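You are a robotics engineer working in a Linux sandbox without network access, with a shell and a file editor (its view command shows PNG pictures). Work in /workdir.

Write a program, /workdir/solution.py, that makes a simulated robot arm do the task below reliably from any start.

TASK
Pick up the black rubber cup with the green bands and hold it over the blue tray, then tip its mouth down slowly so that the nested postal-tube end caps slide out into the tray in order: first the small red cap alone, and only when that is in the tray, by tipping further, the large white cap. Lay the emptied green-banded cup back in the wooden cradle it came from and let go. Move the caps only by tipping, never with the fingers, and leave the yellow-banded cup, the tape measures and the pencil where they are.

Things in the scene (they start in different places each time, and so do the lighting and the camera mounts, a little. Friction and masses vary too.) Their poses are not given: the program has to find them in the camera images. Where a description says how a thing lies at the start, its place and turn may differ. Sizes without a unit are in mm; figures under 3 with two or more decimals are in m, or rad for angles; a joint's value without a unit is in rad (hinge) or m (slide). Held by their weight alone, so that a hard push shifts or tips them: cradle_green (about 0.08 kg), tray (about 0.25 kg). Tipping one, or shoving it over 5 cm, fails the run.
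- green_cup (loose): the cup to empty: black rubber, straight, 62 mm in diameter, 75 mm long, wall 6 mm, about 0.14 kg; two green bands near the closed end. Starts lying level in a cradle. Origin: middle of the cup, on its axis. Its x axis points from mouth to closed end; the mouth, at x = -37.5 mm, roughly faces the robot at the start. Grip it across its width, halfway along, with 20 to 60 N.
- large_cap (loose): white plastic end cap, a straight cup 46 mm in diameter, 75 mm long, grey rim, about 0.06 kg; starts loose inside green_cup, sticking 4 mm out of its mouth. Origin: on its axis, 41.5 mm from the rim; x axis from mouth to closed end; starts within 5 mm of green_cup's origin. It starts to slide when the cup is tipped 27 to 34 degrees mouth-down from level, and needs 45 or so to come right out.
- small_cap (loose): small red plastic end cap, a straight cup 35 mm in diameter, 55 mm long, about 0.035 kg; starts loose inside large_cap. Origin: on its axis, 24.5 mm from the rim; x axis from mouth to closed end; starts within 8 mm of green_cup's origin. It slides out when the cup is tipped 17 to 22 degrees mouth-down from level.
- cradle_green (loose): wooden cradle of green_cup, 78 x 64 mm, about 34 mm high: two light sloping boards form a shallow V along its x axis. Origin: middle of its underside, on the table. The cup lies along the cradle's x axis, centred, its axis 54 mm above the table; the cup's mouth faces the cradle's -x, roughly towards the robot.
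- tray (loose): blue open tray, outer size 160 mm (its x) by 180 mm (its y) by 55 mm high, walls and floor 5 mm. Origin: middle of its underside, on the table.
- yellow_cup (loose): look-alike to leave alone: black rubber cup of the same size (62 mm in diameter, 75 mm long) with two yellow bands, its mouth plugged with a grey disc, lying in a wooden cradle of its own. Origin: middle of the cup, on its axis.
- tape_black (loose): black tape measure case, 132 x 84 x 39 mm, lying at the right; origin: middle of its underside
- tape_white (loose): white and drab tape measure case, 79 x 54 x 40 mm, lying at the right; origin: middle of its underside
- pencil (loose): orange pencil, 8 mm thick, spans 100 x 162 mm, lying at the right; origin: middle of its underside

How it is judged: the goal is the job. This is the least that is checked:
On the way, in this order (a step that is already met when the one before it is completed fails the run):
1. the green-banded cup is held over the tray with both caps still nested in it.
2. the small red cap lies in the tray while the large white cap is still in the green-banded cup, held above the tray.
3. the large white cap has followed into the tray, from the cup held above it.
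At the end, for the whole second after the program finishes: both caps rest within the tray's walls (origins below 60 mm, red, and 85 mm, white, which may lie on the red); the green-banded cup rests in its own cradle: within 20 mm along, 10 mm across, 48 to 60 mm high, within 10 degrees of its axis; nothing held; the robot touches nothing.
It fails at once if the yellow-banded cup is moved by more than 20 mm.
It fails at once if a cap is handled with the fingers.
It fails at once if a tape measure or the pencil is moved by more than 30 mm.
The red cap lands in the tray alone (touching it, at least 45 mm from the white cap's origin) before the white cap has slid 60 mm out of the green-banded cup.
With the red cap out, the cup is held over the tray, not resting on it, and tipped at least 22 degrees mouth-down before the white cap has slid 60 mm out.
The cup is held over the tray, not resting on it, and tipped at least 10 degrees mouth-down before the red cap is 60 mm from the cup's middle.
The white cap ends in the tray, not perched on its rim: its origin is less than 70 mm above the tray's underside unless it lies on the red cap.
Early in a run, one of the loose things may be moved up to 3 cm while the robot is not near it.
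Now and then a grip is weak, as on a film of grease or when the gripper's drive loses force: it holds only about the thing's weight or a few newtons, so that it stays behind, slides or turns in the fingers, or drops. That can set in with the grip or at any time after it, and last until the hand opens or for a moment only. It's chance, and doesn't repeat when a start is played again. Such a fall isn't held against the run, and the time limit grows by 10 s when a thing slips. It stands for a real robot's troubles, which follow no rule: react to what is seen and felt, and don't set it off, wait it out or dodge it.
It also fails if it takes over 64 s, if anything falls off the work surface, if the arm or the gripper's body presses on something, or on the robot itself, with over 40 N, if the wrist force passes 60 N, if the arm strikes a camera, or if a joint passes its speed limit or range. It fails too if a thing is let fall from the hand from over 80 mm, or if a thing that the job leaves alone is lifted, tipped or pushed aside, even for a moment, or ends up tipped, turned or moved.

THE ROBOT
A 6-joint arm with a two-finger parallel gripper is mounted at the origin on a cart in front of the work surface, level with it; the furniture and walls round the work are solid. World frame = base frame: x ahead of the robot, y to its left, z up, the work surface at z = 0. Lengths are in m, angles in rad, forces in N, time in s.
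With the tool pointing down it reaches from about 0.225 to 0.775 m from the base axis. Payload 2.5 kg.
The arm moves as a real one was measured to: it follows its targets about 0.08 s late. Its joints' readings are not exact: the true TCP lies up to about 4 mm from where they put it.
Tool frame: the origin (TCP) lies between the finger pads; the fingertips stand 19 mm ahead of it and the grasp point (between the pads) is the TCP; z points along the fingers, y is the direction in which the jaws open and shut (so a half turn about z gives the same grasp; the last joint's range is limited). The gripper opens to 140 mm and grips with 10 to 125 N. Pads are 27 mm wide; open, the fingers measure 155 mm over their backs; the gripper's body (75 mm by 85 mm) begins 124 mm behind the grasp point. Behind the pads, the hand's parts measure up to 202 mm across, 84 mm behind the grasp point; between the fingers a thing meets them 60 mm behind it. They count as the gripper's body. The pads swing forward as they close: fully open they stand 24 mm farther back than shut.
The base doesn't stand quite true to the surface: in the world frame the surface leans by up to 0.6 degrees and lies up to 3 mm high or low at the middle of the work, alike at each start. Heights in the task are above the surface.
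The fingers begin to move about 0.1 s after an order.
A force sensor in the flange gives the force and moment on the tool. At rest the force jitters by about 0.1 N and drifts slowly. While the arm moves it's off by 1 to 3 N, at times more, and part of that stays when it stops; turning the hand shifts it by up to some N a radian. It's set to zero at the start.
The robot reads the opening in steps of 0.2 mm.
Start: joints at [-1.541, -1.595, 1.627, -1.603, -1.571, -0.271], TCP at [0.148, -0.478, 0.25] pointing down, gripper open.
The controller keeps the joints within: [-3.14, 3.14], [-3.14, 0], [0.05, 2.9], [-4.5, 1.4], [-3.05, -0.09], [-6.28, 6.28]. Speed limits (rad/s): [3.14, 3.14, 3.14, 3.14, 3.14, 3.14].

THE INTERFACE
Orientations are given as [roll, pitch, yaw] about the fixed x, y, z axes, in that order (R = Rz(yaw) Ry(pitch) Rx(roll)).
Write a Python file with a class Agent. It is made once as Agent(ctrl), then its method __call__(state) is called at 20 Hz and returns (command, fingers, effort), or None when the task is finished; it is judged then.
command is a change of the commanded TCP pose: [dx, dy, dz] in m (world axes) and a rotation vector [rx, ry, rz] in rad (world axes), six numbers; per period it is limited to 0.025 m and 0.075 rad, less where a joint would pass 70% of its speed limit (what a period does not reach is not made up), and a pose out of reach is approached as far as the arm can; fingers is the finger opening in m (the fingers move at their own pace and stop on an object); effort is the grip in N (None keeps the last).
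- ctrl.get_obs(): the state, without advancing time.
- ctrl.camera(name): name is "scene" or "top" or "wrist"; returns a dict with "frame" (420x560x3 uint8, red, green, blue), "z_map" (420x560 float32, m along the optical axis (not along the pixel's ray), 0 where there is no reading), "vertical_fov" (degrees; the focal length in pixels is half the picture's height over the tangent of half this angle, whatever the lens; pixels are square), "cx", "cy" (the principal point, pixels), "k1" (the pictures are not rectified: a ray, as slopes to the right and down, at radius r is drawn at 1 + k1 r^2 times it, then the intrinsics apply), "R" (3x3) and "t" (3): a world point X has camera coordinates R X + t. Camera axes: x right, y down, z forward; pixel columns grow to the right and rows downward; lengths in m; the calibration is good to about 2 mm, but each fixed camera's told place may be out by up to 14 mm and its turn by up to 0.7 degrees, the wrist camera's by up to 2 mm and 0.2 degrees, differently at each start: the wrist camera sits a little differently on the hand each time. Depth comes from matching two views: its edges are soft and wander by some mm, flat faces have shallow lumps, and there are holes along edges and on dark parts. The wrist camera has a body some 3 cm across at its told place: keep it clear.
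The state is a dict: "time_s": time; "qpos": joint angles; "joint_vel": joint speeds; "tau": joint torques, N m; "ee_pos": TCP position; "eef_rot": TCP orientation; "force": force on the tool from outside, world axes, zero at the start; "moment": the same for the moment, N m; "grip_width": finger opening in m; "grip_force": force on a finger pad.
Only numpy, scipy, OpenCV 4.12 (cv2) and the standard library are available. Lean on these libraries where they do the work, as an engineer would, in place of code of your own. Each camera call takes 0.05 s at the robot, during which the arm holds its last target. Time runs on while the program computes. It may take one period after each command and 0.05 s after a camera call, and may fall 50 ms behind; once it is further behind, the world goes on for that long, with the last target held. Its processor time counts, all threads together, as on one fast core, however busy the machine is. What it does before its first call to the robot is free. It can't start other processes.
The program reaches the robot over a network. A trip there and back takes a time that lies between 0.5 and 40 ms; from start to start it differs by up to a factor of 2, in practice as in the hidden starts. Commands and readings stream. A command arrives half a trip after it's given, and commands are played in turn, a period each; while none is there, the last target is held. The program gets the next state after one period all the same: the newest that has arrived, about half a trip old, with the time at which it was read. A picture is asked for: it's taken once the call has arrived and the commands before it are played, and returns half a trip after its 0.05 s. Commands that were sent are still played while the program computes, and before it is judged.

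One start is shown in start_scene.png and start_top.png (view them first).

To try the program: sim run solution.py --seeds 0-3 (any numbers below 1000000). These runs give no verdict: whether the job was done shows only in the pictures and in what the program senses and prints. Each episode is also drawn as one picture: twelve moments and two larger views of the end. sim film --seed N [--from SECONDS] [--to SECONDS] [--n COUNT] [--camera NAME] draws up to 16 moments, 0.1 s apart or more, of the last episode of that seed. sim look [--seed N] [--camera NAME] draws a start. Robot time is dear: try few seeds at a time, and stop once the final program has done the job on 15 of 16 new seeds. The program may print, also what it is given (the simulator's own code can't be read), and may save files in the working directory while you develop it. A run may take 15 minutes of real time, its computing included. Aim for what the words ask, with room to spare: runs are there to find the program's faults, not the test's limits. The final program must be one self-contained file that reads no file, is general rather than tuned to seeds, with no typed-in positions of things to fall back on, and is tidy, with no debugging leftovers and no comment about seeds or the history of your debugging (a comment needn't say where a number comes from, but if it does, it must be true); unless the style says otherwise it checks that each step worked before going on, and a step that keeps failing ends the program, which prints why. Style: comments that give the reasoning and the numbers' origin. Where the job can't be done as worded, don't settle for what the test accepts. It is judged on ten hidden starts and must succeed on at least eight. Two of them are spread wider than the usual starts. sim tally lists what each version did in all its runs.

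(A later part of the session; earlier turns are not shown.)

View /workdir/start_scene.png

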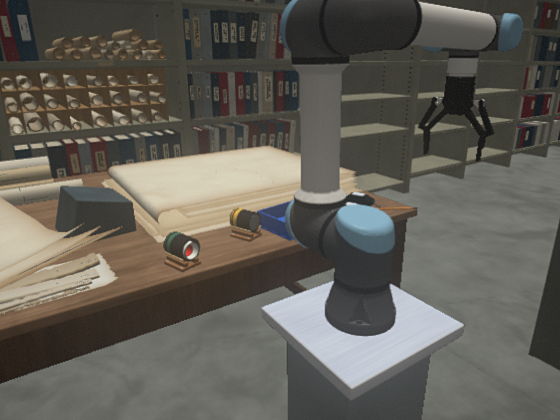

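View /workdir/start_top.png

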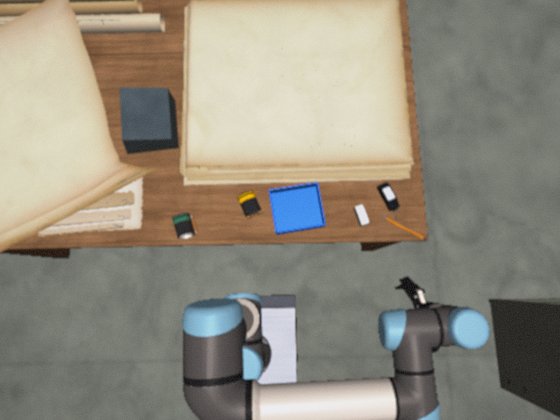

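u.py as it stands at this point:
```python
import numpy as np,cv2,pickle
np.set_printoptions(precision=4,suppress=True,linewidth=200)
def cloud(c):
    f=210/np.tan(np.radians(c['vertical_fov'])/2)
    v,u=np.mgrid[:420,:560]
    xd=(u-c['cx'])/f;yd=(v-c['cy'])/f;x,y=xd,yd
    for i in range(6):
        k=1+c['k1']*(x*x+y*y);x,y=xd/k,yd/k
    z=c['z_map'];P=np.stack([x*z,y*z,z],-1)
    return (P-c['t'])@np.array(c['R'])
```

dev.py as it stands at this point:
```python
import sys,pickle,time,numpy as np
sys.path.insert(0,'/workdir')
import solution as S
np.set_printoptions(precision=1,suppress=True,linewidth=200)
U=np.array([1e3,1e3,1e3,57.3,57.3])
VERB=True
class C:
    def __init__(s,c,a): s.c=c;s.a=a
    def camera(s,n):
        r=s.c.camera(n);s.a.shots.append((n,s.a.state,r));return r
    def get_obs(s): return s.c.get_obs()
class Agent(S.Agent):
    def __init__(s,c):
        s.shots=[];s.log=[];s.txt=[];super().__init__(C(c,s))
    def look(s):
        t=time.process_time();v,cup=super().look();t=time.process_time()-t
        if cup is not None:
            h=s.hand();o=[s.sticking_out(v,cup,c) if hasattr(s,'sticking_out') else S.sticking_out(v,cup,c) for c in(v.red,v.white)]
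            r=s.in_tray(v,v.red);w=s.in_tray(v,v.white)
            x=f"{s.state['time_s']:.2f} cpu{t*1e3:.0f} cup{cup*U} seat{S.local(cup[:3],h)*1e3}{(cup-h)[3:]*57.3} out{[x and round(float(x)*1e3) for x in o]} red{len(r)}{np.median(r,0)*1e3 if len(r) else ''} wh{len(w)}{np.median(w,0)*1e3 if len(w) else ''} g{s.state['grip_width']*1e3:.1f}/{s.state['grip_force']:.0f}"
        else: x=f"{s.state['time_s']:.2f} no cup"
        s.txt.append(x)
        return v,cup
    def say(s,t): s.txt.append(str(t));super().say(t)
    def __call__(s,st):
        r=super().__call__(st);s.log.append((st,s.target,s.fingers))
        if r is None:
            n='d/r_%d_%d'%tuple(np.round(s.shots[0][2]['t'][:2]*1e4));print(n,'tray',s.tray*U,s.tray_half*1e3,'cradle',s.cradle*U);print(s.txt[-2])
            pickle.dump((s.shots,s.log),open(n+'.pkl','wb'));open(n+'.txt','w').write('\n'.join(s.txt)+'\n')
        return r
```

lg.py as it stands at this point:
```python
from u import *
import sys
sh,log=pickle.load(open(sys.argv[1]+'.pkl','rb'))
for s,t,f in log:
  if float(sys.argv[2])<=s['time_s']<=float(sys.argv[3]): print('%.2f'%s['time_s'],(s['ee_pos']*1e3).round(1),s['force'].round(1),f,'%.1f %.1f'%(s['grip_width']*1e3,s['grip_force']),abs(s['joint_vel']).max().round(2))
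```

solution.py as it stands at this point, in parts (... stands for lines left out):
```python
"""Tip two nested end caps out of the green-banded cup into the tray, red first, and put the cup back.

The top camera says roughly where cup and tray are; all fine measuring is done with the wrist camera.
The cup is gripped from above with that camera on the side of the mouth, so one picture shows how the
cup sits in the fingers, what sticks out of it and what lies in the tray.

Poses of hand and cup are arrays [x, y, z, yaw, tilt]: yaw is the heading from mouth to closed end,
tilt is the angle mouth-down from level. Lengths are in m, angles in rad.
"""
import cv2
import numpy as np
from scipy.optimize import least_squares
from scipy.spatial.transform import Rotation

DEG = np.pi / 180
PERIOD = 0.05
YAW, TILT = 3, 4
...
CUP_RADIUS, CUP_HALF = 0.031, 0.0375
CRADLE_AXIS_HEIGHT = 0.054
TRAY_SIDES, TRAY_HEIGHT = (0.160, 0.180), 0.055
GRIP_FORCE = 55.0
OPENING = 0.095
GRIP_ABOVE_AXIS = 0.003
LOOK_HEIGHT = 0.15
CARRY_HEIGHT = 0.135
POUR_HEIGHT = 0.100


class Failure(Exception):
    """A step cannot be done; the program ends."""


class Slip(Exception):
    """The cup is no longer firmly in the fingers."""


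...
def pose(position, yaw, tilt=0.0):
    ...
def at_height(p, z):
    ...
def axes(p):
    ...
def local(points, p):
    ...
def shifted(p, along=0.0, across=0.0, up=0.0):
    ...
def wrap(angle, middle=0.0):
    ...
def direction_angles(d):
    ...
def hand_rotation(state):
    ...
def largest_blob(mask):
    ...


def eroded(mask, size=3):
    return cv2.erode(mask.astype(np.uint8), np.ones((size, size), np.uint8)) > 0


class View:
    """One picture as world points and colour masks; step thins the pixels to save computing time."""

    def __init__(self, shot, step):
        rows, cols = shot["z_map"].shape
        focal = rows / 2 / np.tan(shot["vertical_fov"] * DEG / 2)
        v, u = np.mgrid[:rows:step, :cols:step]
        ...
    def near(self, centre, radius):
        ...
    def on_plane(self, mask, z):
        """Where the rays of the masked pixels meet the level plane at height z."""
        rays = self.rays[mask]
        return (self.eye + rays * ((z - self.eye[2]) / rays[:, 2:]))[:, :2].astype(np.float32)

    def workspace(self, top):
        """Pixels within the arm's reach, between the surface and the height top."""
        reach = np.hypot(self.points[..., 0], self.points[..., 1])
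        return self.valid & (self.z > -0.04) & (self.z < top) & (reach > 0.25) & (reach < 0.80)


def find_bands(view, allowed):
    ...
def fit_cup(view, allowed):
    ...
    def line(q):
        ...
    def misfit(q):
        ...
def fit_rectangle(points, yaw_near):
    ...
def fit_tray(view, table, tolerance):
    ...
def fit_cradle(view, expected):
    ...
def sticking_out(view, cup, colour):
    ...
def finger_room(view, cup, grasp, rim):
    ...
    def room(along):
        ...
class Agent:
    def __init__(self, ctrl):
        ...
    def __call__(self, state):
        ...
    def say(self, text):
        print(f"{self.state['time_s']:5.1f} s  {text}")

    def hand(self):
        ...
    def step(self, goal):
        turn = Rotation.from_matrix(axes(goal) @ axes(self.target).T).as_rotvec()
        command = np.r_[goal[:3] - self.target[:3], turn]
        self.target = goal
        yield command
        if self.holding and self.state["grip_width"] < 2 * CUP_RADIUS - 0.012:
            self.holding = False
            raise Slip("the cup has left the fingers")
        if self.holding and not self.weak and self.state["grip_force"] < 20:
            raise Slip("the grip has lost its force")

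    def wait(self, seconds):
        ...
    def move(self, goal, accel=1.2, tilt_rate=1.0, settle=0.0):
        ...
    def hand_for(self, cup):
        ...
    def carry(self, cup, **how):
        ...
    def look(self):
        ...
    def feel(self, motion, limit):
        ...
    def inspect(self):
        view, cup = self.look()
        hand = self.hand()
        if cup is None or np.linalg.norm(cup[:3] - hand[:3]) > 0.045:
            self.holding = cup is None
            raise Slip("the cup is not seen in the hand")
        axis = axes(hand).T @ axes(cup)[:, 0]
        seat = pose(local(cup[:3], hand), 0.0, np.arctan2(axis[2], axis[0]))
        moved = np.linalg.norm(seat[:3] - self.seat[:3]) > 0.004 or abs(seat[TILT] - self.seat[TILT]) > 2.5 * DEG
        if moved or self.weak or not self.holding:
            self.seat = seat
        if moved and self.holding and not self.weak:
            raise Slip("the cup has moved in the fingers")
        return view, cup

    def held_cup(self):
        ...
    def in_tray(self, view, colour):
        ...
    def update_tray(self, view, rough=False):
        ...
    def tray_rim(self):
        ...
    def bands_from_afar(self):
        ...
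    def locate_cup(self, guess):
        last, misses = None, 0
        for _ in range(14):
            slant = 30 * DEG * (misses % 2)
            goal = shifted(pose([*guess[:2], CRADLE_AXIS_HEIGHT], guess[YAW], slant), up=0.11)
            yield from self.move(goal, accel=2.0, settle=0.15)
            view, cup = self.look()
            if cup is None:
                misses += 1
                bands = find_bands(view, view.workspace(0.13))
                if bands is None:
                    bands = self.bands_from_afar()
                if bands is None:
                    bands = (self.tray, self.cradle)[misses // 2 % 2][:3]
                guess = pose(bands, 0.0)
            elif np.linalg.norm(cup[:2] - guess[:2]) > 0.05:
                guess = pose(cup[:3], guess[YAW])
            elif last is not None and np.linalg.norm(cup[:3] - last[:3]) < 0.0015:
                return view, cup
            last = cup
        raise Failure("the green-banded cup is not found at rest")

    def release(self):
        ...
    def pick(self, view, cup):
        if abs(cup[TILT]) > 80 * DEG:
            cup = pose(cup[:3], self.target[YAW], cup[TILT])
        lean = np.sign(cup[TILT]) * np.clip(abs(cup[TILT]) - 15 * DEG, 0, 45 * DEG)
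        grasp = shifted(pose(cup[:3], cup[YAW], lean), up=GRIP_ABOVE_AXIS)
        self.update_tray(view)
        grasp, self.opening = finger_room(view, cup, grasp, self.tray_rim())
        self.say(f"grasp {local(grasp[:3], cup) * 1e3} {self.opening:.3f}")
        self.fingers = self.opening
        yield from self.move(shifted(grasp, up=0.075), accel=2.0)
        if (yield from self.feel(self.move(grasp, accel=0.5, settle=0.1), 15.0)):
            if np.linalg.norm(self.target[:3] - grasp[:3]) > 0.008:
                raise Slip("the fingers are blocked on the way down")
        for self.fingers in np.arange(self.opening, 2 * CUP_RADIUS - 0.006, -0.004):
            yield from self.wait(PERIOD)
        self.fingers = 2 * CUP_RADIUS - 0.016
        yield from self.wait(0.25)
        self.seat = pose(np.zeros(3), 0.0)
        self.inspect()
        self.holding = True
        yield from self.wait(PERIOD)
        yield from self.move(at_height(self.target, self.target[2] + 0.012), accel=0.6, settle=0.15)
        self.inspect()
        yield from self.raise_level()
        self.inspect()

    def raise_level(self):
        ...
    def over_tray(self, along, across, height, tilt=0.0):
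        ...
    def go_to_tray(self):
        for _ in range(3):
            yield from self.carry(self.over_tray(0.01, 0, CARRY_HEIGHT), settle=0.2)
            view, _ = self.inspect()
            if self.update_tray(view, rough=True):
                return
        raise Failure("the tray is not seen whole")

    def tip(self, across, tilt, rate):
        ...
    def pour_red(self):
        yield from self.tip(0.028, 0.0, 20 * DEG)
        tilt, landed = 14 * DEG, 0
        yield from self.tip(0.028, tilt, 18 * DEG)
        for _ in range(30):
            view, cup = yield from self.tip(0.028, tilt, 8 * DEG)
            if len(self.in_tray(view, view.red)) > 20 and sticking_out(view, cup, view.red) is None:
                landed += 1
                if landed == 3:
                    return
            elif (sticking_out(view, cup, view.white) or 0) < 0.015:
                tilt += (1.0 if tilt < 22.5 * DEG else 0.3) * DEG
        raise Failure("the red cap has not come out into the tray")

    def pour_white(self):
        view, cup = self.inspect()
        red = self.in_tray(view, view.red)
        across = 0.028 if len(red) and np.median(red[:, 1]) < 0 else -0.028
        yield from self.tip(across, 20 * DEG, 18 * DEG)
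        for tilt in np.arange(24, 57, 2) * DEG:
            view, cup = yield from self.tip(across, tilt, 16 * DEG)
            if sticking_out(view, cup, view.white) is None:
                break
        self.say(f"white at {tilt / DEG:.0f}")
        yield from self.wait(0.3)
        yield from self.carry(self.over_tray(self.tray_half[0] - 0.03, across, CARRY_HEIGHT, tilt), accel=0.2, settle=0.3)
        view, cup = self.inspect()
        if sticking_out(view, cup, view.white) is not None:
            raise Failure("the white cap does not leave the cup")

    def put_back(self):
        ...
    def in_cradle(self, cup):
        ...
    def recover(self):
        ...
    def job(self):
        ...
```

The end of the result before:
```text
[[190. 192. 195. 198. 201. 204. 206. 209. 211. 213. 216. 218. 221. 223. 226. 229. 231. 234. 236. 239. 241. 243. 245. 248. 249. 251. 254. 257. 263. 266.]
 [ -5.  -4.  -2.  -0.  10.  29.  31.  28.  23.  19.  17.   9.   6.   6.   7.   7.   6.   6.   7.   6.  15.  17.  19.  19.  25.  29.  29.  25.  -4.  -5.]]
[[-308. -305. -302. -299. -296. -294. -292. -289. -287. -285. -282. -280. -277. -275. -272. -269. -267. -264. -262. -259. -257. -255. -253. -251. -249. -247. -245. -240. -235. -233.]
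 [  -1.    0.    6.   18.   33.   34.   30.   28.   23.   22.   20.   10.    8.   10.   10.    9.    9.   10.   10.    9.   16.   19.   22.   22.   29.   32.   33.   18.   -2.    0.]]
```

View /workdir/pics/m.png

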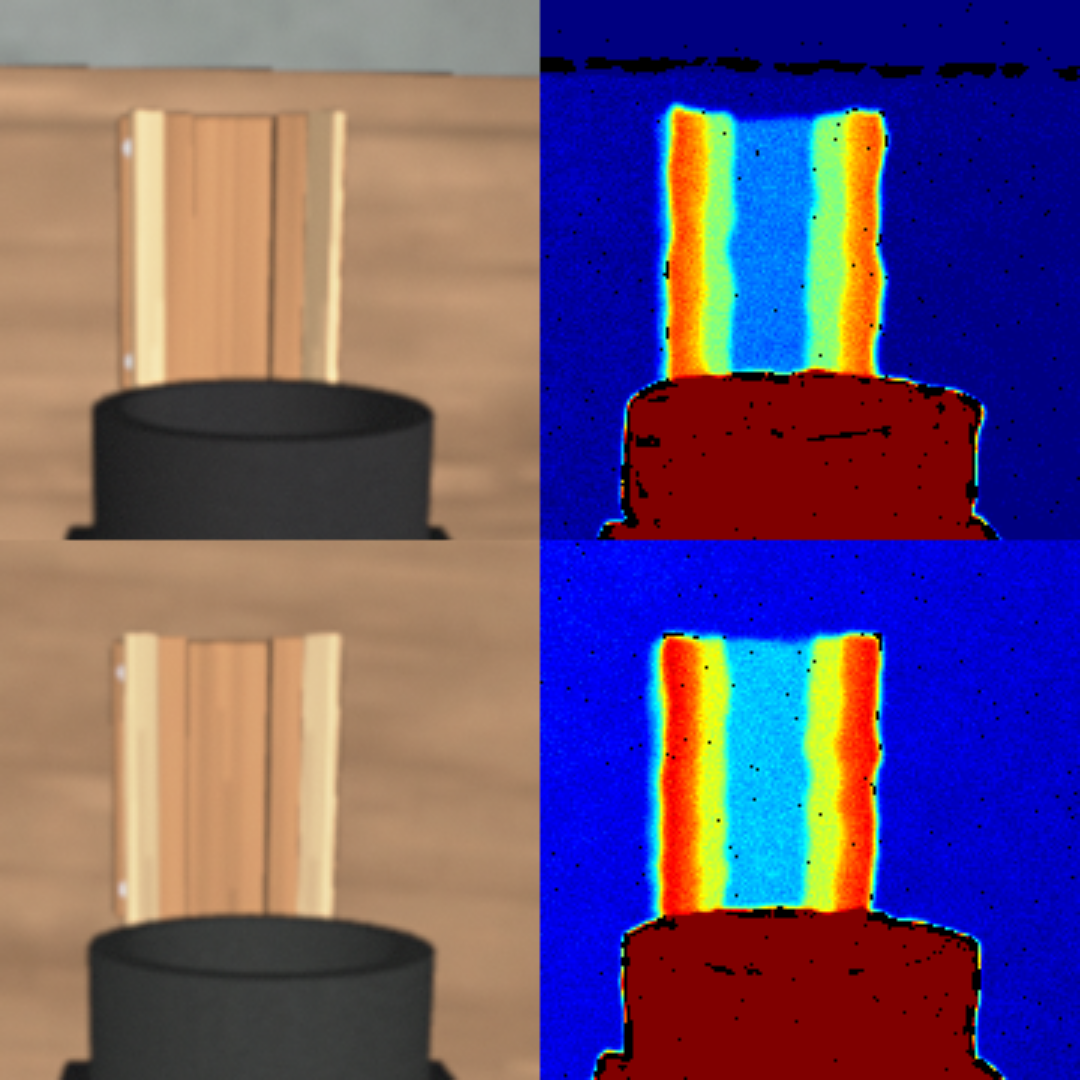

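```bash
cd /workdir; cat > solution.py <<'E'
"""Tip two nested end caps out of the green-banded cup into the tray, red first, and put the cup back.

The top camera says roughly where cup and tray are; all fine measuring is done with the wrist camera.
The cup is gripped from above with that camera on the side of the mouth, so one picture shows how the
cup sits in the fingers, what sticks out of it and what lies in the tray. The cup is tipped in small
steps with a picture after each, so the angles at which the caps slide are observed, not assumed.

Poses are arrays [x, y, z, yaw, tilt]: yaw is the heading from the cup's mouth to its closed end, tilt
is the angle mouth-down from level (the hand points straight down at tilt 0). Units: m, rad, N, s.
The steps of the job are generators that yield one command per control period.
"""
import cv2
import numpy as np
from scipy.optimize import least_squares
from scipy.spatial.transform import Rotation

DEG = np.pi / 180
YAW, TILT = 3, 4

# From the task description.
PERIOD = 0.05
CUP_RADIUS, CUP_HALF_LENGTH = 0.031, 0.0375
CRADLE_HALF_LENGTH, CRADLE_AXIS_HEIGHT = 0.039, 0.054
TRAY_SIDES, TRAY_HEIGHT, TRAY_WALL = (0.160, 0.180), 0.055, 0.005

# Measured in wrist pictures.
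BANDS_FROM_MIDDLE = 0.020   # middle of the banded stretch, from the cup's middle
RAILS_WIDTH = 0.055         # across the tops of the cradle's two boards

# The arm's readings agree with UR5e link lengths plus a 225 mm tool.
WRIST_BEHIND_TCP, WRIST_SIDE_OFFSET = 0.325, 0.133

GRIP_FORCE = 52.0           # high in the allowed 20-60 N: only friction keeps the cup from pivoting
WEAK_FORCE = 20.0           # the low end of that range
OPENING = 0.095             # 16 mm of play on each side of the cup
GRIP_ABOVE_AXIS = 0.003     # fingertips (19 mm past the TCP) stay 4 mm above the 34 mm cradle
LOOK_DISTANCE = 0.11        # TCP above a cradled cup: the fingertips clear both cups by 60 mm
CARRY_HEIGHT = 0.135        # of the cup's axis: its underside clears the other cup (85 mm) by 19 mm
POUR_HEIGHT = 0.100         # the level cup is 14 mm above the rim, yet the caps fall under 80 mm
POUR_FROM_FAR_WALL = 0.040  # the cup stays over the tray and leaves the caps the longest run-out
POUR_LANE = 0.028           # the caps land this far either side of the middle, so they don't pile up


class Failure(Exception):
    """A step cannot be done; the program ends."""


class BadGrip(Exception):
    """The cup has to be gripped anew."""


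# ---------------------------------------------------------------- geometry

def pose(position, yaw, tilt=0.0):
    return np.array([*position, yaw, tilt], float)


def at_height(p, z):
    return pose([p[0], p[1], z], p[YAW], p[TILT])


def axes(p):
    """Columns: along (towards the closed end), across (to the left) and up."""
    return Rotation.from_euler("ZY", [p[YAW], -p[TILT]]).as_matrix()


def local(points, p):
    return (points - p[:3]) @ axes(p)


def shifted(p, along=0.0, across=0.0, up=0.0):
    return pose(p[:3] + axes(p) @ [along, across, up], p[YAW], p[TILT])


def distance(p, q):
    return np.linalg.norm(p[:3] - q[:3])


def wrap(angle, middle=0.0):
    return (angle - middle + np.pi) % (2 * np.pi) - np.pi + middle


def hand_yaw(yaw):
    """The last joint stands near pi + base angle - yaw; yaws within pi of 1 rad keep it below 2 pi."""
    return wrap(yaw, 1.0)


def reachable_tilt(p):
    """Tipping swings the wrist towards the base. Keep it 0.26 m off the base axis, clear of the
    shoulder, and keep the hand's body well above the table whichever way it leans."""
    most = np.arcsin(np.clip((np.hypot(p[0], p[1]) - 0.26) / WRIST_BEHIND_TCP, 0, np.sin(62 * DEG)))
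    return np.clip(p[TILT], -40 * DEG, most)


def direction_angles(d):
    return np.arctan2(d[1], d[0]), np.arctan2(d[2], np.hypot(d[0], d[1]))


def eased_path(start, goal, steps):
    """Poses from start to goal on a half cosine: no jump in speed that would jolt the caps."""
    share = (1 - np.cos(np.linspace(0, np.pi, steps + 1))) / 2
    return start + share[:, None] * (goal - start)


# ---------------------------------------------------------------- seeing

def largest_blob(mask):
    count, labels, stats, _ = cv2.connectedComponentsWithStats(mask.astype(np.uint8))
    if count < 2:
        return mask
    return labels == 1 + np.argmax(stats[1:, cv2.CC_STAT_AREA])


def eroded(mask, size=3):
    """The mask without its outline, where depth is unreliable."""
    return cv2.erode(mask.astype(np.uint8), np.ones((size, size), np.uint8)) > 0


class View:
    """One picture as world points and colour masks; step thins the pixels to save computing time."""

    def __init__(self, shot, step=1):
        rows, cols = shot["z_map"].shape
        focal = rows / 2 / np.tan(shot["vertical_fov"] * DEG / 2)
        v, u = np.mgrid[:rows:step, :cols:step]
        x = ((u - shot["cx"]) / focal).astype(np.float32)
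        y = ((v - shot["cy"]) / focal).astype(np.float32)
        drawn, stretch = x * x + y * y, 1.0
        for _ in range(4):  # undo the lens distortion by fixed-point iteration
            stretch = 1 + float(shot["k1"]) * drawn / stretch ** 2
        rot = np.asarray(shot["R"], np.float32)
        self.eye = -rot.T @ np.asarray(shot["t"], np.float32)
        self.rays = np.dstack([x / stretch, y / stretch, np.ones_like(x)]) @ rot
        depth = shot["z_map"][::step, ::step]
        self.valid = depth > 0
        self.points = self.eye + self.rays * depth[..., None]
        self.z = self.points[..., 2]

        # The ranges are wide, as the lighting varies; each use narrows its mask down by place.
        hsv = cv2.cvtColor(np.ascontiguousarray(shot["frame"][::step, ::step]), cv2.COLOR_RGB2HSV)
        hue, sat, val = cv2.split(hsv)
        self.blue = (hue >= 100) & (hue <= 125) & (sat > 95) & (val > 35)
        self.green = (hue >= 55) & (hue <= 90) & (sat > 50) & (val > 45) & self.valid
        self.red = ((hue <= 5) | (hue >= 170)) & (sat > 110) & (val > 60) & self.valid
        self.wood = (hue > 5) & (hue < 35) & (sat > 30) & (val > 70) & self.valid
        self.white = (sat < 75) & (val > 105) & self.valid & ~self.green
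        self.black = (sat < 95) & (val < 100) & self.valid & ~self.green

    def near(self, centre, radius):
        return self.valid & (((self.points - centre) ** 2).sum(-1) < radius ** 2)

    def on_plane(self, mask, z):
        """Where the rays of the masked pixels meet the level plane at height z."""
        rays = self.rays[mask]
        return (self.eye + rays * ((z - self.eye[2]) / rays[:, 2:]))[:, :2]

    def workspace(self, top):
        """Pixels within the arm's reach, between the surface and the height top."""
        reach = np.hypot(self.points[..., 0], self.points[..., 1])
        return self.valid & (self.z > -0.04) & (self.z < top) & (reach > 0.25) & (reach < 0.80)


def find_bands(view, allowed):
    """A point in the middle of the green bands, or None."""
    blob = largest_blob(view.green & allowed)
    return np.median(view.points[blob], axis=0) if blob.sum() >= 15 else None


def fit_cup(view, allowed):
    """The cup's pose from a cylinder of known radius fitted to its black and green skin, or None."""
    bands = find_bands(view, allowed)
    if bands is None:
        return None
    body = largest_blob((view.green | view.black) & allowed & view.near(bands, 0.075))
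    green, black = view.points[body & view.green], view.points[body & view.black]
    skin = view.points[eroded(body)]
    if len(skin) < 100 or min(len(green), len(black)) < 15:
        return None
    # First guess: the axis lies behind the bands and runs from the black part to the green one.
    sight = (bands - view.eye) / np.linalg.norm(bands - view.eye)
    start = pose(bands + 0.8 * CUP_RADIUS * sight, *direction_angles(green.mean(0) - black.mean(0)))
    samples = local(skin[::1 + len(skin) // 500], start)

    def line(q):
        direction = np.array([1.0, q[0], q[1]])
        return np.array([0.0, q[2], q[3]]), direction / np.linalg.norm(direction)

    def misfit(q):
        origin, direction = line(q)
        d = samples - origin
        return np.sqrt(np.abs((d * d).sum(1) - (d @ direction) ** 2)) - CUP_RADIUS

    fit = least_squares(misfit, np.zeros(4), loss="cauchy", f_scale=0.0015,
                        x_scale=[1, 1, CUP_RADIUS, CUP_RADIUS], ftol=1e-4, max_nfev=30)
    if np.median(np.abs(fit.fun)) > 0.002:  # a true fit leaves about 0.7 mm
        return None
    origin, direction = (axes(start) @ v for v in line(fit.x))
    origin += start[:3]
    # The bands fix the place along the axis: unlike the mouth, they look the same full or empty.
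    along = (green - origin) @ direction
    ends = np.percentile(along[np.abs(along - np.median(along)) < 0.020], [3, 97])
    return pose(origin + (ends.mean() - BANDS_FROM_MIDDLE) * direction, *direction_angles(direction))


def fit_rectangle(points, yaw_near):
    """Yaw (within 45 degrees of yaw_near), middle of the near edge, and the length and width seen.
    The near edge is the reference because the held cup may hide the far one."""
    outline = cv2.convexHull(points.astype(np.float32))[:, 0]
    yaw = yaw_near + wrap(4 * (cv2.minAreaRect(outline)[2] * DEG - yaw_near)) / 4
    frame = axes(pose(np.zeros(3), yaw))[:2, :2]
    low, high = (outline @ frame).min(0), (outline @ frame).max(0)
    return yaw, frame @ [low[0], (low[1] + high[1]) / 2], high - low


def fit_tray(view, table):
    """The tray's pose, its half sizes and whether it was seen whole; or None.
    From above its outline is its rim, whose height is known, so the soft depth edges do no harm."""
    blob = largest_blob(view.blue & (view.workspace(table + 0.09) | ~view.valid))
    if blob.sum() < 300:
        return None
    yaw, edge, seen = fit_rectangle(view.on_plane(blob, table + TRAY_HEIGHT), 0.0)
    size = np.array(TRAY_SIDES if seen[1] > seen[0] else TRAY_SIDES[::-1])
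    whole = abs(seen[1] - size[1]) < 0.010 and -0.025 < seen[0] - size[0] < 0.012
    return shifted(pose([*edge, table], yaw), size[0] / 2), size / 2, whole


def fit_cradle(view, expected):
    """Where a cup would lie in the empty cradle, from the tops of its boards; None if not plainly seen."""
    height = view.z - (expected[2] - CRADLE_AXIS_HEIGHT)
    tops = view.wood & view.near(expected[:3], 0.085) & (height > 0.024) & (height < 0.042)
    tops = cv2.morphologyEx(tops.astype(np.uint8), cv2.MORPH_OPEN, np.ones((3, 3), np.uint8)) > 0
    if tops.sum() < 100:
        return None
    yaw, edge, seen = fit_rectangle(view.points[tops][:, :2], expected[YAW])
    if abs(seen[1] - RAILS_WIDTH) > 0.007 or not 0.04 < seen[0] < 2 * CRADLE_HALF_LENGTH + 0.008:
        return None
    return shifted(pose([*edge, expected[2]], yaw), CRADLE_HALF_LENGTH)


def sticking_out(view, cup, colour):
    """How far a cap of this colour reaches out of the cup; None if there is none in the mouth.
    Only the upper part of the mouth counts, as a cap standing in the tray can touch the lower lip."""
    along, across, up = local(view.points[colour], cup).T
    out = -along - CUP_HALF_LENGTH
    in_line = (np.hypot(across, up) < CUP_RADIUS - 0.004) & (out > -0.003) & (out < 0.08)
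    in_mouth = in_line & (out < 0.008) & (up > 0.008)
    return np.percentile(out[in_line], 95) if in_mouth.sum() >= 8 else None


def finger_room(view, cup, grasp, rim):
    """Fit a grasp in between what stands beside the cup. Returns the hand's pose and its opening.
    The tray's walls are too thin for the depth picture, so they are given as the points rim."""
    along, across, up = np.moveaxis(local(view.points, cup), -1, 0)
    on_cup = (np.hypot(across, up) < CUP_RADIUS + 0.004) & (np.abs(along) < CUP_HALF_LENGTH + 0.005)
    others = eroded(~on_cup & ~view.blue, 5) & view.workspace(0.11)
    x, y, z = local(np.vstack([view.points[others], rim]), grasp).T
    tightest = CUP_RADIUS + 0.004

    def room(shift):
        """How far out each pad may stand: a finger is 27 mm wide and 7.5 mm thick, plus a margin."""
        blocking = (np.abs(x - shift) < 0.017) & (z > -0.014)
        return [np.min(side * y[blocking & (side * y > 0.024)], initial=1.0) - 0.010 for side in (1, -1)]

    # Halfway along, unless a small shift makes room.
    shift = max((0.0, 0.008, -0.008, 0.016), key=lambda s: min(*room(s), tightest) - 0.2 * abs(s))
    left, right = room(shift)
    half = np.clip(min(left, right), tightest, OPENING / 2)
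    # If one side is too tight, its finger goes down just inside the obstacle and rolls the cup off it.
    return shifted(grasp, shift, max(half - right, 0) - max(half - left, 0)), 2 * half


# ---------------------------------------------------------------- acting

class Agent:
    def __init__(self, ctrl):
        self.ctrl = ctrl
        self.state = None
        self.target = None                      # commanded pose of the hand
        self.fingers = self.opening = OPENING   # commanded now; used to go round the cup
        self.holding = self.weak = False
        self.seat = None                        # the held cup's pose in the hand's frame
        self.cradle = None                      # pose of the cup when it lies in its cradle
        self.table = 0.0                        # height of the surface
        self.tray = self.tray_half = None
        self.red_out = self.emptied = False
        self.fault = None                       # what went wrong with the caps, if anything
        self.script = self.job()

    def __call__(self, state):
        self.state = state
        try:
            return next(self.script), self.fingers, GRIP_FORCE
        except StopIteration:
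            self.say("done: both caps are in the tray and the cup is back in its cradle")
        except Failure as why:
            self.say(f"failed: {why}")
        return None

    def say(self, text):
        print(f"{self.state['time_s']:5.1f} s  {text}")

    # ------------------------------------------------------------ moving

    def hand(self):
        """The measured pose of the hand. The tool's x (the camera's side) faces the mouth, z is down."""
        rot = Rotation.from_euler("xyz", self.state["eef_rot"]).as_matrix() * [-1, 1, -1]
        return pose(self.state["ee_pos"], hand_yaw(np.arctan2(-rot[0, 1], rot[1, 1])),
                    np.arctan2(rot[2, 0], rot[2, 2]))

    def step(self, goal):
        """Command one period, then check the grip."""
        turn = Rotation.from_matrix(axes(goal) @ axes(self.target).T).as_rotvec()
        command = np.r_[goal[:3] - self.target[:3], turn]
        self.target = goal
        yield command
        if self.holding and self.state["grip_width"] < 2 * CUP_RADIUS - 0.012:
            self.holding = False
            raise BadGrip("the cup is not between the fingers")
        if self.holding and not self.weak and self.state["grip_force"] < WEAK_FORCE:
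            self.weak = True
            self.say("the grip has lost its force")

    def wait(self, seconds):
        for _ in range(round(seconds / PERIOD)):
            yield from self.step(self.target)

    def move(self, goal, accel=1.2, tilt_rate=1.0, settle=0.0):
        """Move the hand in a straight line. The default 1.2 m/s^2 acts on the caps like 7 degrees of
        tilt, well short of the 17 at which one slides. settle lets the lagging arm catch up."""
        goal = pose(goal[:3], hand_yaw(goal[YAW]), goal[TILT])
        # The controller drops what exceeds 0.5 m/s, 1.5 rad/s or 2.2 rad/s at a joint. Lay the path
        # out over one second and stretch it until its peak rates are safely below those.
        path = eased_path(self.target, goal, round(1 / PERIOD))
        reach = np.maximum(np.hypot(path[:, 0], path[:, 1]), WRIST_SIDE_OFFSET)
        base = np.arctan2(path[:, 1], path[:, 0]) - np.arcsin(WRIST_SIDE_OFFSET / reach)

        def peak(*columns):
            return np.linalg.norm(np.diff(np.column_stack(columns), axis=0), axis=1).max() / PERIOD

        seconds = max(peak(path[:, :3]) / 0.45, peak(path[:, YAW:]) / 1.4, peak(path[:, TILT]) / tilt_rate,
                      peak(base) / 1.9, peak(base - path[:, YAW]) / 1.9,
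                      np.pi * np.sqrt(distance(self.target, goal) / 2 / accel), PERIOD)
        for point in eased_path(self.target, goal, int(np.ceil(seconds / PERIOD)))[1:]:
            yield from self.step(point)
        yield from self.wait(settle)

    def feel(self, motion, limit):
        """Run a motion, but stop where the hand is once something pushes it up by limit newtons."""
        rest = self.state["force"][2]
        for command in motion:
            yield command
            if self.state["force"][2] - rest > limit:
                yield from self.step(at_height(self.target, self.state["ee_pos"][2]))
                return True
        return False

    def held_cup(self):
        cup = shifted(self.target, *self.seat[:3])
        cup[TILT] += self.seat[TILT]
        return cup

    def carry(self, cup, **how):
        """Move the held cup to a pose, allowing for how it sits in the fingers."""
        hand = pose(cup[:3], cup[YAW], cup[TILT] - self.seat[TILT])
        hand[TILT] = reachable_tilt(hand)
        yield from self.move(shifted(hand, *-self.seat[:3]), **how)

    def hold_level(self, height):
        cup = self.held_cup()
        yield from self.carry(pose([*cup[:2], self.table + height], cup[YAW]), settle=0.15)

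    def release(self):
        """Open the fingers and draw them back along their own length."""
        self.holding = self.weak = False
        self.fingers = self.opening
        yield from self.wait(0.35)  # 0.1 s until they start, then about 0.15 s of travel
        yield from self.move(shifted(self.target, up=np.clip(0.15 - self.target[2], 0.02, 0.10)))
        self.fingers = OPENING

    # ------------------------------------------------------------ looking

    def look(self):
        """A wrist picture and the cup's pose in it (or None). The hand, black too, is cut out by place."""
        view = View(self.ctrl.camera("wrist"), step=2)
        x, y, z = np.moveaxis(local(view.points, self.hand()), -1, 0)
        fingers = (np.abs(x) < 0.020) & (np.abs(y) > self.state["grip_width"] / 2 - 0.006) & (z > -0.025)
        return view, fit_cup(view, ~fingers & (z < 0.055) & (view.z > -0.02))

    def see_seat(self):
        """A wrist picture, the cup's pose, and that pose in the hand's frame."""
        for _ in range(2):
            view, cup = self.look()
            hand = self.hand()
            if cup is not None and distance(cup, hand) < 0.045:
                axis = axes(hand).T @ axes(cup)[:, 0]
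                return view, cup, pose(local(cup[:3], hand), 0.0, np.arctan2(axis[2], axis[0]))
        raise BadGrip("the cup is not seen in the hand")

    def inspect(self):
        """Look at the held cup, and take note if it has shifted (the fit repeats to about 0.5 degrees)."""
        view, cup, seat = self.see_seat()
        slid, turned = distance(seat, self.seat), seat[TILT] - self.seat[TILT]
        if slid > 0.003 or abs(turned) > 2 * DEG:
            self.say(f"the cup has moved in the fingers by {slid * 1000:.0f} mm, {turned / DEG:.0f} degrees")
            self.seat, self.weak = seat, True
        return view, cup

    def bands_from_afar(self):
        for name in ("top", "scene"):
            view = View(self.ctrl.camera(name))
            bands = find_bands(view, view.workspace(0.13))
            if bands is not None:
                return bands
        return None

    def locate_cup(self, guess):
        """Bring the empty hand over the cup and look until two pictures agree: a dropped cup may roll."""
        last, misses = None, 0
        for _ in range(25):
            # A cup that stands on end shows its bands only from the side, so also try at a slant.
            aim = pose([*guess[:2], CRADLE_AXIS_HEIGHT], guess[YAW], 30 * DEG * (misses // 2 % 2))
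            aim[TILT] = reachable_tilt(aim)
            yield from self.move(shifted(aim, up=LOOK_DISTANCE), accel=2.0, settle=0.2)
            view, cup = self.look()
            if cup is None:
                misses += 1
                bands = find_bands(view, view.workspace(0.13))
                if bands is None:
                    bands = self.bands_from_afar()
                guess = pose(self.tray[:3] if bands is None else bands, 0.0)  # the tray can hide it
            elif last is not None and distance(cup, last) < 0.002:
                if distance(self.target, self.hand()) > 0.002:  # the controller cut a move short
                    self.target = self.hand()
                return view, cup
            else:
                guess = pose(cup[:3], cup[YAW] if aim[TILT] == 0 and abs(cup[TILT]) < 1 else guess[YAW])
            last = cup
            if misses == 8:
                break
        raise Failure("the green-banded cup is not found at rest")

    def update_tray(self, view, rough=False):
        """Take the tray's pose from a view that shows it whole (or from any, if rough); True if whole."""
        found = fit_tray(view, self.table)
        if found is None:
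            return False
        tray, half, whole = found
        if whole or rough:
            self.tray, self.tray_half = tray, half
        return whole

    def tray_rim(self):
        """Points along the outer and inner top edges of the tray's walls."""
        run, ones = np.linspace(-1, 1, 60), np.ones(60)
        square = np.vstack([np.c_[run, ones], np.c_[run, -ones], np.c_[ones, run], np.c_[-ones, run]])
        edges = np.vstack([square * self.tray_half, square * (self.tray_half - TRAY_WALL)])
        return self.tray[:3] + np.c_[edges, np.full(len(edges), TRAY_HEIGHT)] @ axes(self.tray).T

    def within_tray(self, points):
        return (np.abs(local(points, self.tray)[..., :2]) < self.tray_half).all(-1)

    def cap_in_tray(self, view, cup, colour):
        """Where in the tray's frame the cap of this colour is; None unless it is there and out of the cup.
        The height limit admits the white cap standing on end (80 mm)."""
        points = view.points[eroded(colour) & view.workspace(self.table + 0.09)]
        points = points[self.within_tray(points)]
        if len(points) < 30 or sticking_out(view, cup, colour) is not None:
            return None
        return np.median(local(points, self.tray), axis=0)

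    def in_cradle(self, cup):
        """Somewhat stricter than the task's 20 mm along, 10 across, 6 in height and 10 degrees."""
        aligned = axes(cup)[:, 0] @ axes(self.cradle)[:, 0] > np.cos(7 * DEG)
        return aligned and (np.abs(local(cup[:3], self.cradle)) < [0.014, 0.008, 0.004]).all()

    # ------------------------------------------------------------ the job

    def pick(self, view, cup):
        """Grip the cup across its middle, wherever it lies, and try the grip with a short lift."""
        if abs(cup[TILT]) > 80 * DEG:  # on end, any heading will do
            cup = pose(cup[:3], self.target[YAW], cup[TILT])
        # The hand leans only for a cup that is steeper than 15 degrees.
        grasp = pose(cup[:3], cup[YAW], cup[TILT] - np.clip(cup[TILT], -15 * DEG, 15 * DEG))
        grasp[TILT] = min(reachable_tilt(grasp), 45 * DEG)
        self.update_tray(view)
        grasp, self.opening = finger_room(view, cup, shifted(grasp, up=GRIP_ABOVE_AXIS), self.tray_rim())
        self.fingers = self.opening
        yield from self.move(shifted(grasp, up=0.085), accel=2.0)
        yield from self.feel(self.move(grasp, accel=0.5, settle=0.1), 15.0)
        if distance(self.target, grasp) > 0.010:
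            raise BadGrip("the fingers are blocked on the way down")
        # Close gradually: the pads swing forward as they close and would bang the cup on its support.
        while self.fingers > 2 * CUP_RADIUS - 0.016:
            self.fingers -= 0.004
            yield from self.wait(PERIOD)
        yield from self.wait(0.15)
        _, _, self.seat = self.see_seat()
        self.holding = True
        # A cup that slips out of this 12 mm lift only settles back where it was.
        yield from self.move(at_height(self.target, self.target[2] + 0.012), accel=0.6, settle=0.15)
        self.inspect()
        if self.weak:
            yield from self.feel(self.move(at_height(self.target, self.target[2] - 0.012), accel=0.3), 5.0)
            self.holding = False
            raise BadGrip("the grip does not hold")

    def over_tray(self, along, across, height, tilt=0.0):
        return pose(shifted(self.tray, along, across, height)[:3], self.tray[YAW], tilt)

    def go_to_tray(self):
        """Hold the cup level over the tray, and measure the tray there: it may have been moved."""
        view, cup = self.inspect()
        # A cup picked out of the tray stays low, in case the fall has shaken a cap part of the way out.
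        low = self.within_tray(cup[:3]) and sticking_out(view, cup, view.white) is not None
        height = POUR_HEIGHT if low else CARRY_HEIGHT
        yield from self.hold_level(height)
        self.inspect()
        if self.weak and not low:
            raise BadGrip("the grip is too weak to set off with")
        for _ in range(4):
            yield from self.carry(self.over_tray(0.02, 0.0, height), settle=0.2)
            view, cup = self.inspect()
            if self.update_tray(view, rough=True):
                return view, cup
        raise Failure("the tray is not seen whole")

    def tip(self, lane, tilt, rate, withdraw=0.0):
        """Go to a pouring pose and look. The cup rises a little with the tilt, which keeps its lower lip
        near rim height; withdraw draws it up and back from there."""
        if abs(self.seat[TILT]) > 20 * DEG or self.seat[2] < -0.015:  # the pads end at 19 mm
            raise BadGrip("the cup sits too badly in the fingers to pour")
        along = self.tray_half[0] - POUR_FROM_FAR_WALL + withdraw / 3
        height = POUR_HEIGHT + 0.012 * max(tilt - 22 * DEG, 0) + withdraw
        yield from self.carry(self.over_tray(along, lane, height, tilt), accel=0.3, tilt_rate=rate, settle=0.1)
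        return self.inspect()

    def pour_red(self):
        """The red cap slides at 17-22 degrees, the white one from 27: go to 14, then degree by degree,
        and only creep beyond 23. Stop tipping as soon as the red cap is in the tray."""
        yield from self.tip(POUR_LANE, 0.0, 18 * DEG)
        tilt, sightings = 14 * DEG, 0
        yield from self.tip(POUR_LANE, tilt, 18 * DEG)
        for _ in range(32):
            view, cup = yield from self.tip(POUR_LANE, tilt, 8 * DEG)
            if self.cap_in_tray(view, cup, view.red) is not None:
                sightings += 1
                if sightings == 3:  # some 0.4 s after the first: it has landed and stays
                    self.say(f"the red cap is in the tray (tilt {cup[TILT] / DEG:.0f} degrees)")
                    return view, cup
            elif (sticking_out(view, cup, view.white) or 0.0) > 0.015 and tilt > 23.5 * DEG:
                tilt = 20 * DEG  # the white cap has started too early: hold it back
            else:
                tilt += (1.0 if tilt < 22.5 * DEG else 0.3) * DEG
        raise Failure("the red cap has not come out into the tray")

    def pour_white(self, red):
        """Move to the side the red cap left free and tip on until the white cap has gone. Past 44 degrees
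        the cup also withdraws, in case the cap has met the tray before it is right out."""
        lane = POUR_LANE if red[1] < 0 else -POUR_LANE
        yield from self.tip(lane, 20 * DEG, 18 * DEG)
        for degrees in range(24, 62, 2):
            withdraw = 0.0015 * max(degrees - 44, 0)
            view, cup = yield from self.tip(lane, degrees * DEG, 16 * DEG, withdraw)
            if sticking_out(view, cup, view.white) is None:
                self.say(f"the white cap has left the cup (tilt {cup[TILT] / DEG:.0f} degrees)")
                yield from self.wait(0.4)  # let it land
                # Up before levelling, or the lip would sweep a cap that stands on end.
                yield from self.tip(lane, degrees * DEG, 16 * DEG, 0.03)
                yield from self.hold_level(CARRY_HEIGHT)
                return self.inspect()
        raise Failure("the white cap does not leave the cup")

    def empty_cup(self):
        """Pour whatever is still in the cup; after a slip this resumes from what is seen."""
        view, cup = yield from self.go_to_tray()
        if self.cap_in_tray(view, cup, view.red) is None and not self.red_out:
            view, cup = yield from self.pour_red()
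        if sticking_out(view, cup, view.white) is not None:
            self.red_out = True
            red = self.cap_in_tray(view, cup, view.red)
            view, cup = yield from self.pour_white(np.zeros(3) if red is None else red)
        if any(self.cap_in_tray(view, cup, colour) is None for colour in (view.red, view.white)):
            # The cup hides the far part of the tray: look again from beyond it.
            yield from self.carry(self.over_tray(self.tray_half[0], 0.0, CARRY_HEIGHT), settle=0.2)
            view, cup = self.inspect()
        for name, colour in (("red", view.red), ("white", view.white)):
            if self.cap_in_tray(view, cup, colour) is None:
                raise Failure(f"the {name} cap is not seen in the tray")
        if not self.red_out:
            raise Failure("both caps are in the tray, but the red one was not seen there alone")

    def glance(self):
        """Inspect if possible. A cup that is felt but not seen still has to be put down."""
        try:
            return self.inspect()[0]
        except BadGrip:
            return self.look()[0]

    def put_back(self):
        """Lay the cup in its cradle and let go."""
        yield from self.hold_level(CARRY_HEIGHT)
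        self.glance()
        # From 60 mm beyond the cradle the camera sees it past the cup's mouth. Where the cup lay is
        # the finer measure, so it stands unless the cradle has plainly moved.
        yield from self.carry(at_height(shifted(self.cradle, 0.06), self.table + CARRY_HEIGHT), settle=0.15)
        seen = fit_cradle(self.glance(), self.cradle)
        if seen is not None and (distance(seen, self.cradle) > 0.004
                                 or abs(seen[YAW] - self.cradle[YAW]) > 4 * DEG):
            self.say(f"the cradle has moved by {distance(seen, self.cradle) * 1000:.0f} mm")
            self.cradle = seen
        yield from self.carry(shifted(self.cradle, up=0.04), settle=0.15)
        self.glance()
        # The force reading is off by up to 3 N in motion, so the lower limit is for the slow last bit.
        if not (yield from self.feel(self.carry(shifted(self.cradle, up=0.006), accel=0.6), 8.0)):
            yield from self.feel(self.carry(shifted(self.cradle, up=-0.001), accel=0.08, settle=0.1), 4.0)
        yield from self.release()

    def attempt(self, view, cup):
        """One grip's worth of the job. Whatever happens, it ends with the hand open and clear."""
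        try:
            yield from self.pick(view, cup)
            if not self.emptied and self.fault is None:
                yield from self.empty_cup()
                self.emptied = True
        except BadGrip as why:
            self.say(why)
        except Failure as why:  # reported once the cup is safely back
            self.fault = why
        try:
            yield from (self.put_back() if self.holding else self.release())
        except BadGrip as why:
            self.say(why)
            yield from self.release()

    def job(self):
        self.target = self.hand()
        self.update_tray(View(self.ctrl.camera("top")), rough=True)
        bands = self.bands_from_afar()
        if bands is None or self.tray is None:
            raise Failure("the fixed cameras do not show both the green-banded cup and the tray")
        view, cup = yield from self.locate_cup(pose(bands, 0.0))
        self.cradle = pose(cup[:3], cup[YAW])
        self.table = self.tray[2] = cup[2] - CRADLE_AXIS_HEIGHT
        for _ in range(6):
            yield from self.attempt(view, cup)
            view, cup = yield from self.locate_cup(self.target)
            if self.in_cradle(cup):
                if self.fault is not None:
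                    raise self.fault
                if self.emptied:
                    return
        raise self.fault or Failure("six grips were not enough to empty the cup and put it back")
E
python3 - <<'E'
s=open('dev.py').read()
s=s.replace("s.a.shots.append((n,s.a.state,r))","s.a.shots.append((n,s.a.state,r))")
s=s.replace("r=s.in_tray(v,v.red);w=s.in_tray(v,v.white)","r=s.cap_in_tray(v,cup,v.red);w=s.cap_in_tray(v,cup,v.white)")
s=s.replace("red{len(r)}{np.median(r,0)*1e3 if len(r) else ''} wh{len(w)}{np.median(w,0)*1e3 if len(w) else ''}","red{'' if r is None else r*1e3} wh{'' if w is None else w*1e3}")
s=s.replace("pickle.dump((s.shots,s.log)","pickle.dump(([(a,b,dict(c,frame=cv2.imencode('.png',c['frame'])[1],z_map=cv2.imencode('.png',(np.minimum(c['z_map'],6)*1e4).astype('u2'))[1])) for a,b,c in s.shots[-85:]],s.log)").replace("import sys,","import cv2,sys,")
open('dev.py','w').write(s)
open('u.py','a').write('''
def load(n):
    sh,log=pickle.load(open(n+'.pkl','rb'))
    for a,b,c in sh:
        if c['frame'].ndim<3:
            c['frame']=cv2.imdecode(c['frame'],-1);c['z_map']=cv2.imdecode(c['z_map'],-1).astype('f4')/1e4
    return sh,log
''')
for f in('lg.py','sheet.py'):
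    s=open(f).read().replace("pickle.load(open(sys.argv[1]+'.pkl','rb'))","load(sys.argv[1])");open(f,'w').write(s)
E
cat > t2.py <<'E'
from u import *
import solution as S
for f,t in(('d/r_-1038_4941',21.24),('d/r_-1216_4837',22.15)):
  sh,log=load(f);a=S.Agent(None)
  class C:
    def camera(s,n): return c
  a.ctrl=C();a.update_tray(S.View(sh[0][2]),True);cr=None
  for n,st,c in sh:
    if n!='wrist': continue
    a.state=st;v,cup=a.look()
    if cr is None: cr=S.pose(cup[:3],cup[3]);a.table=cup[2]-.054;print(S.finger_room(v,cup,S.shifted(cr,up=.003),a.tray_rim()))
    k=S.fit_cradle(v,cr)
    print(st['time_s'],S.sticking_out(v,cup,v.white),a.cap_in_tray(v,cup,v.red),a.cap_in_tray(v,cup,v.white),None if k is None else k-cr)
E
python3 t2.py
```

```text
(array([0.4321, 0.2328, 0.0532, 0.0065, 0.    ]), np.float64(0.095))
3.2583 0.006168214574299861 None None None
3.5167 0.00634386475177086 None None None
5.675 0.006223723763463433 None None None
6.2833 0.005699072652528782 None None None
7.05 0.0055244862496557755 None None None
8.3083 0.005347428448866513 None None None
9.3167 0.005627096588080905 None None None
10.7333 0.005494526258487314 None None None
10.9417 0.005487983987235429 None None None
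11.3083 0.005554243821132376 None None None
11.6667 0.005407488917586697 None None None
12.025 0.005620777237238956 None None None
12.3917 0.0058787878759222695 None None None
12.75 0.005791957197083961 [-0.0516  0.0289  0.0575] None None
12.9583 0.005661632275429774 [-0.0515  0.0291  0.0576] None None
13.175 0.005561550198401032 [-0.0524  0.0291  0.0575] None None
13.175 0.005858677127250033 [-0.0522  0.0289  0.0575] None None
14.3917 0.005801023001606489 [-0.0531  0.0259  0.0572] None None
14.95 0.005586343998659199 [-0.0532  0.0263  0.0571] None None
15.3083 0.005811403165202269 [-0.0535  0.0252  0.0571] None None
15.675 0.005509258476244784 [-0.0535  0.0252  0.057 ] None None
16.0333 0.005503513536892316 [-0.0535  0.0257  0.057 ] None None
16.3917 0.005598417932359146 [-0.0536  0.0259  0.057 ] None None
16.75 0.028027126328267968 [-0.0545  0.0256  0.0569] None None
17.1083 None [-0.0541  0.0257  0.0569] [-0.0499 -0.0266  0.077 ] None
18.725 None [-0.0507  0.0282  0.0571] [-0.0447 -0.0262  0.0773] None
19.9333 None [-0.0483  0.0264  0.0579] [-0.0365 -0.0262  0.0784] None
21.2417 None [-0.0479  0.0427  0.0469] None [ 0.0008 -0.0021  0.      0.003   0.    ]
22.0083 None [-0.0495  0.0446  0.0285] None None
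24.6667 None [-0.0505  0.0391  0.0577] [-0.0344 -0.0073  0.0429] None
24.9333 None [-0.0504  0.0397  0.057 ] [-0.0347 -0.0068  0.0443] None
(array([ 0.4834, -0.2675,  0.0565,  0.0851,  0.    ]), np.float64(0.095))
2.4583 0.006597362915970867 None None None
2.7083 0.007094025830832156 None None None
4.8667 0.00600377790664744 None None None
5.4667 0.005932937369276777 None None None
6.2167 0.005713099393040814 None None None
7.975 0.0060978989383933795 None None None
8.575 0.005613343647906145 None None None
9.725 0.005764035755152582 None None None
11.1333 0.0057362242167153625 None None None
11.3333 0.005792385268464589 None None None
11.6917 0.0057261653935888265 None None None
12.0417 0.0056520087107881775 None None None
12.3917 0.005600890602685768 None None None
12.75 0.005761640483340194 None None None
13.1 0.0056551696070557276 [-0.0034  0.0274  0.0738] None None
13.45 0.0058214565295644175 [-0.0393  0.027   0.0555] None None
13.6583 0.005847342364349102 [-0.0385  0.0274  0.0556] None None
13.8583 0.005700811746918534 [-0.0395  0.0275  0.0557] None None
13.8583 0.005745451092552946 [-0.0385  0.0277  0.0555] None None
15.0667 0.005751914554292205 [-0.0393  0.0243  0.0548] None None
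15.6167 0.005766172981092199 [-0.0402  0.0241  0.0548] None None
15.975 0.005855135915472452 [-0.0404  0.0242  0.0548] None None
16.325 0.00576898489290242 [-0.0403  0.0247  0.0549] None None
16.6833 0.005635328974276589 [-0.041   0.0241  0.0547] None None
17.0333 0.005757361019656054 [-0.0406  0.0247  0.0548] None None
17.3833 0.01634263707996283 [-0.0406  0.0249  0.0547] None None
17.7417 None [-0.0413  0.0246  0.0547] [-0.0247 -0.0299  0.0759] None
19.3417 None [-0.0332  0.0284  0.0546] [-0.0096 -0.0317  0.0746] None
20.5417 None [-0.0364  0.0251  0.0551] [ 0.0051 -0.03    0.0762] None
22.15 None None None [-0.002  -0.002   0.      0.0073  0.    ]
22.9 None None None None
25.5083 None None None None
25.7583 None None None None
```

```bash
cd /workdir; python3 - <<'E'
s=open('solution.py').read()
s=s.replace('''            if self.cap_in_tray(view, cup, view.red) is not None:
                sightings''','''            red = self.cap_in_tray(view, cup, view.red)
            if red is not None and red[2] < 0.067:  # standing on end on the floor, it reaches 60 mm
                sightings''')
open('solution.py','w').write(s)
E
rm d/r_*; sim run dev.py --seeds 4-9 | grep -v drawn
```

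```text
seed 4: ran (28.75 s, 0.51 s of it while the program computed)
  peaks (forces smoothed over 0.04 s; joint_speed as a share of its limit): {'wrist_N': 8.33, 'joint_speed': 0.6}
  printed:
     14.9 s  the red cap is in the tray (tilt 20 degrees)
     19.1 s  the white cap has left the cup (tilt 38 degrees)
     26.9 s  done: both caps are in the tray and the cup is back in its cradle
    d/r_-1077_5014 tray [503.6  16.7  -6.1   5.7   0. ] [80. 90.] cradle [460.2 260.6  47.9  21.3   0. ]
    26.88 cpu14 cup[460.4 259.5  48.   21.7   0.5] seat[  -0.    -0.1 -116. ][-0.   0.5] out[None, None] red[-53.8  34.5  62.1] wh[-42.2 -11.2  48.4] g95.0/0
seed 5: ran (27.88 s, 0.54 s of it while the program computed)
  peaks (forces smoothed over 0.04 s; joint_speed as a share of its limit): {'wrist_N': 9.95, 'joint_speed': 0.6}
  printed:
     13.8 s  the red cap is in the tray (tilt 21 degrees)
     18.3 s  the white cap has left the cup (tilt 40 degrees)
     26.0 s  done: both caps are in the tray and the cup is back in its cradle
    d/r_-1034_4947 tray [ 451.7 -181.1   -3.3   -7.8    0. ] [80. 90.] cradle [443.4 -15.4  50.7 -11.2   0. ]
    25.99 cpu17 cup[442.9 -15.8  50.8 -11.1   0.5] seat[   0.1   -0.  -113.2][-0.1  0.5] out[None, None] red[-55.9  31.3  61.2] wh[-42.3 -24.7  81.4] g95.0/0
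seed 6: ran (28.65 s, 0.49 s of it while the program computed)
  peaks (forces smoothed over 0.04 s; joint_speed as a share of its limit): {'wrist_N': 11.46, 'joint_speed': 0.6}
  printed:
     14.6 s  the red cap is in the tray (tilt 21 degrees)
     19.1 s  the white cap has left the cup (tilt 40 degrees)
     26.8 s  done: both caps are in the tray and the cup is back in its cradle
    d/r_-1450_4700 tray [504.6 177.7  -1.8   2.2   0. ] [80. 90.] cradle [510.  -88.3  52.2  21.4   0. ]
    26.81 cpu14 cup[509.9 -89.   52.3  21.8  -0.1] seat[  -0.     0.1 -111.7][ 0.6 -0.1] out[None, None] red wh[-25.1 -47.4  54.7] g95.0/0
seed 7: ran (29.23 s, 0.5 s of it while the program computed)
  peaks (forces smoothed over 0.04 s; joint_speed as a share of its limit): {'wrist_N': 9.34, 'joint_speed': 0.59}
  printed:
     15.1 s  the red cap is in the tray (tilt 22 degrees)
     19.6 s  the white cap has left the cup (tilt 40 degrees)
     27.4 s  done: both caps are in the tray and the cup is back in its cradle
    d/r_-1412_4767 tray [493.6   7.7  -2.9  -8.    0. ] [80. 90.] cradle [467.2 208.8  51.1  18.    0. ]
    27.38 cpu14 cup[467.9 207.2  51.4  17.8   0.3] seat[  -0.1    0.1 -112.6][0.6 0.3] out[None, None] red[-54.5  32.6  61.6] wh[-32.8 -20.1  81.4] g95.0/0
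seed 8: ran (28.92 s, 0.51 s of it while the program computed)
  peaks (forces smoothed over 0.04 s; joint_speed as a share of its limit): {'wrist_N': 8.58, 'joint_speed': 0.6}
  printed:
     14.6 s  the red cap is in the tray (tilt 22 degrees)
     19.2 s  the white cap has left the cup (tilt 40 degrees)
     27.1 s  done: both caps are in the tray and the cup is back in its cradle
    d/r_-869_5049 tray [514.7 288.6  -1.3 -15.9   0. ] [80. 90.] cradle [540.4 -27.6  52.7  11.1   0. ]
    27.05 cpu15 cup[539.8 -29.   52.9  11.2   0. ] seat[  -0.2   -0.  -111.1][-0.1  0. ] out[None, None] red wh g95.0/0
seed 9: ran (27.98 s, 0.53 s of it while the program computed)
  peaks (forces smoothed over 0.04 s; joint_speed as a share of its limit): {'wrist_N': 5.74, 'joint_speed': 0.59}
  printed:
     13.7 s  the red cap is in the tray (tilt 20 degrees)
     17.9 s  the white cap has left the cup (tilt 38 degrees)
     26.1 s  done: both caps are in the tray and the cup is back in its cradle
    d/r_-1417_4877 tray [493.4  85.6   1.7   0.2   0. ] [80. 90.] cradle [ 512.  -347.4   55.7    3.6    0. ]
    26.09 cpu13 cup[ 511.2 -347.7   55.8    3.6   -0.3] seat[   0.1   -0.1 -108.2][ 0.  -0.3] out[None, None] red wh g95.0/0
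6 run
```

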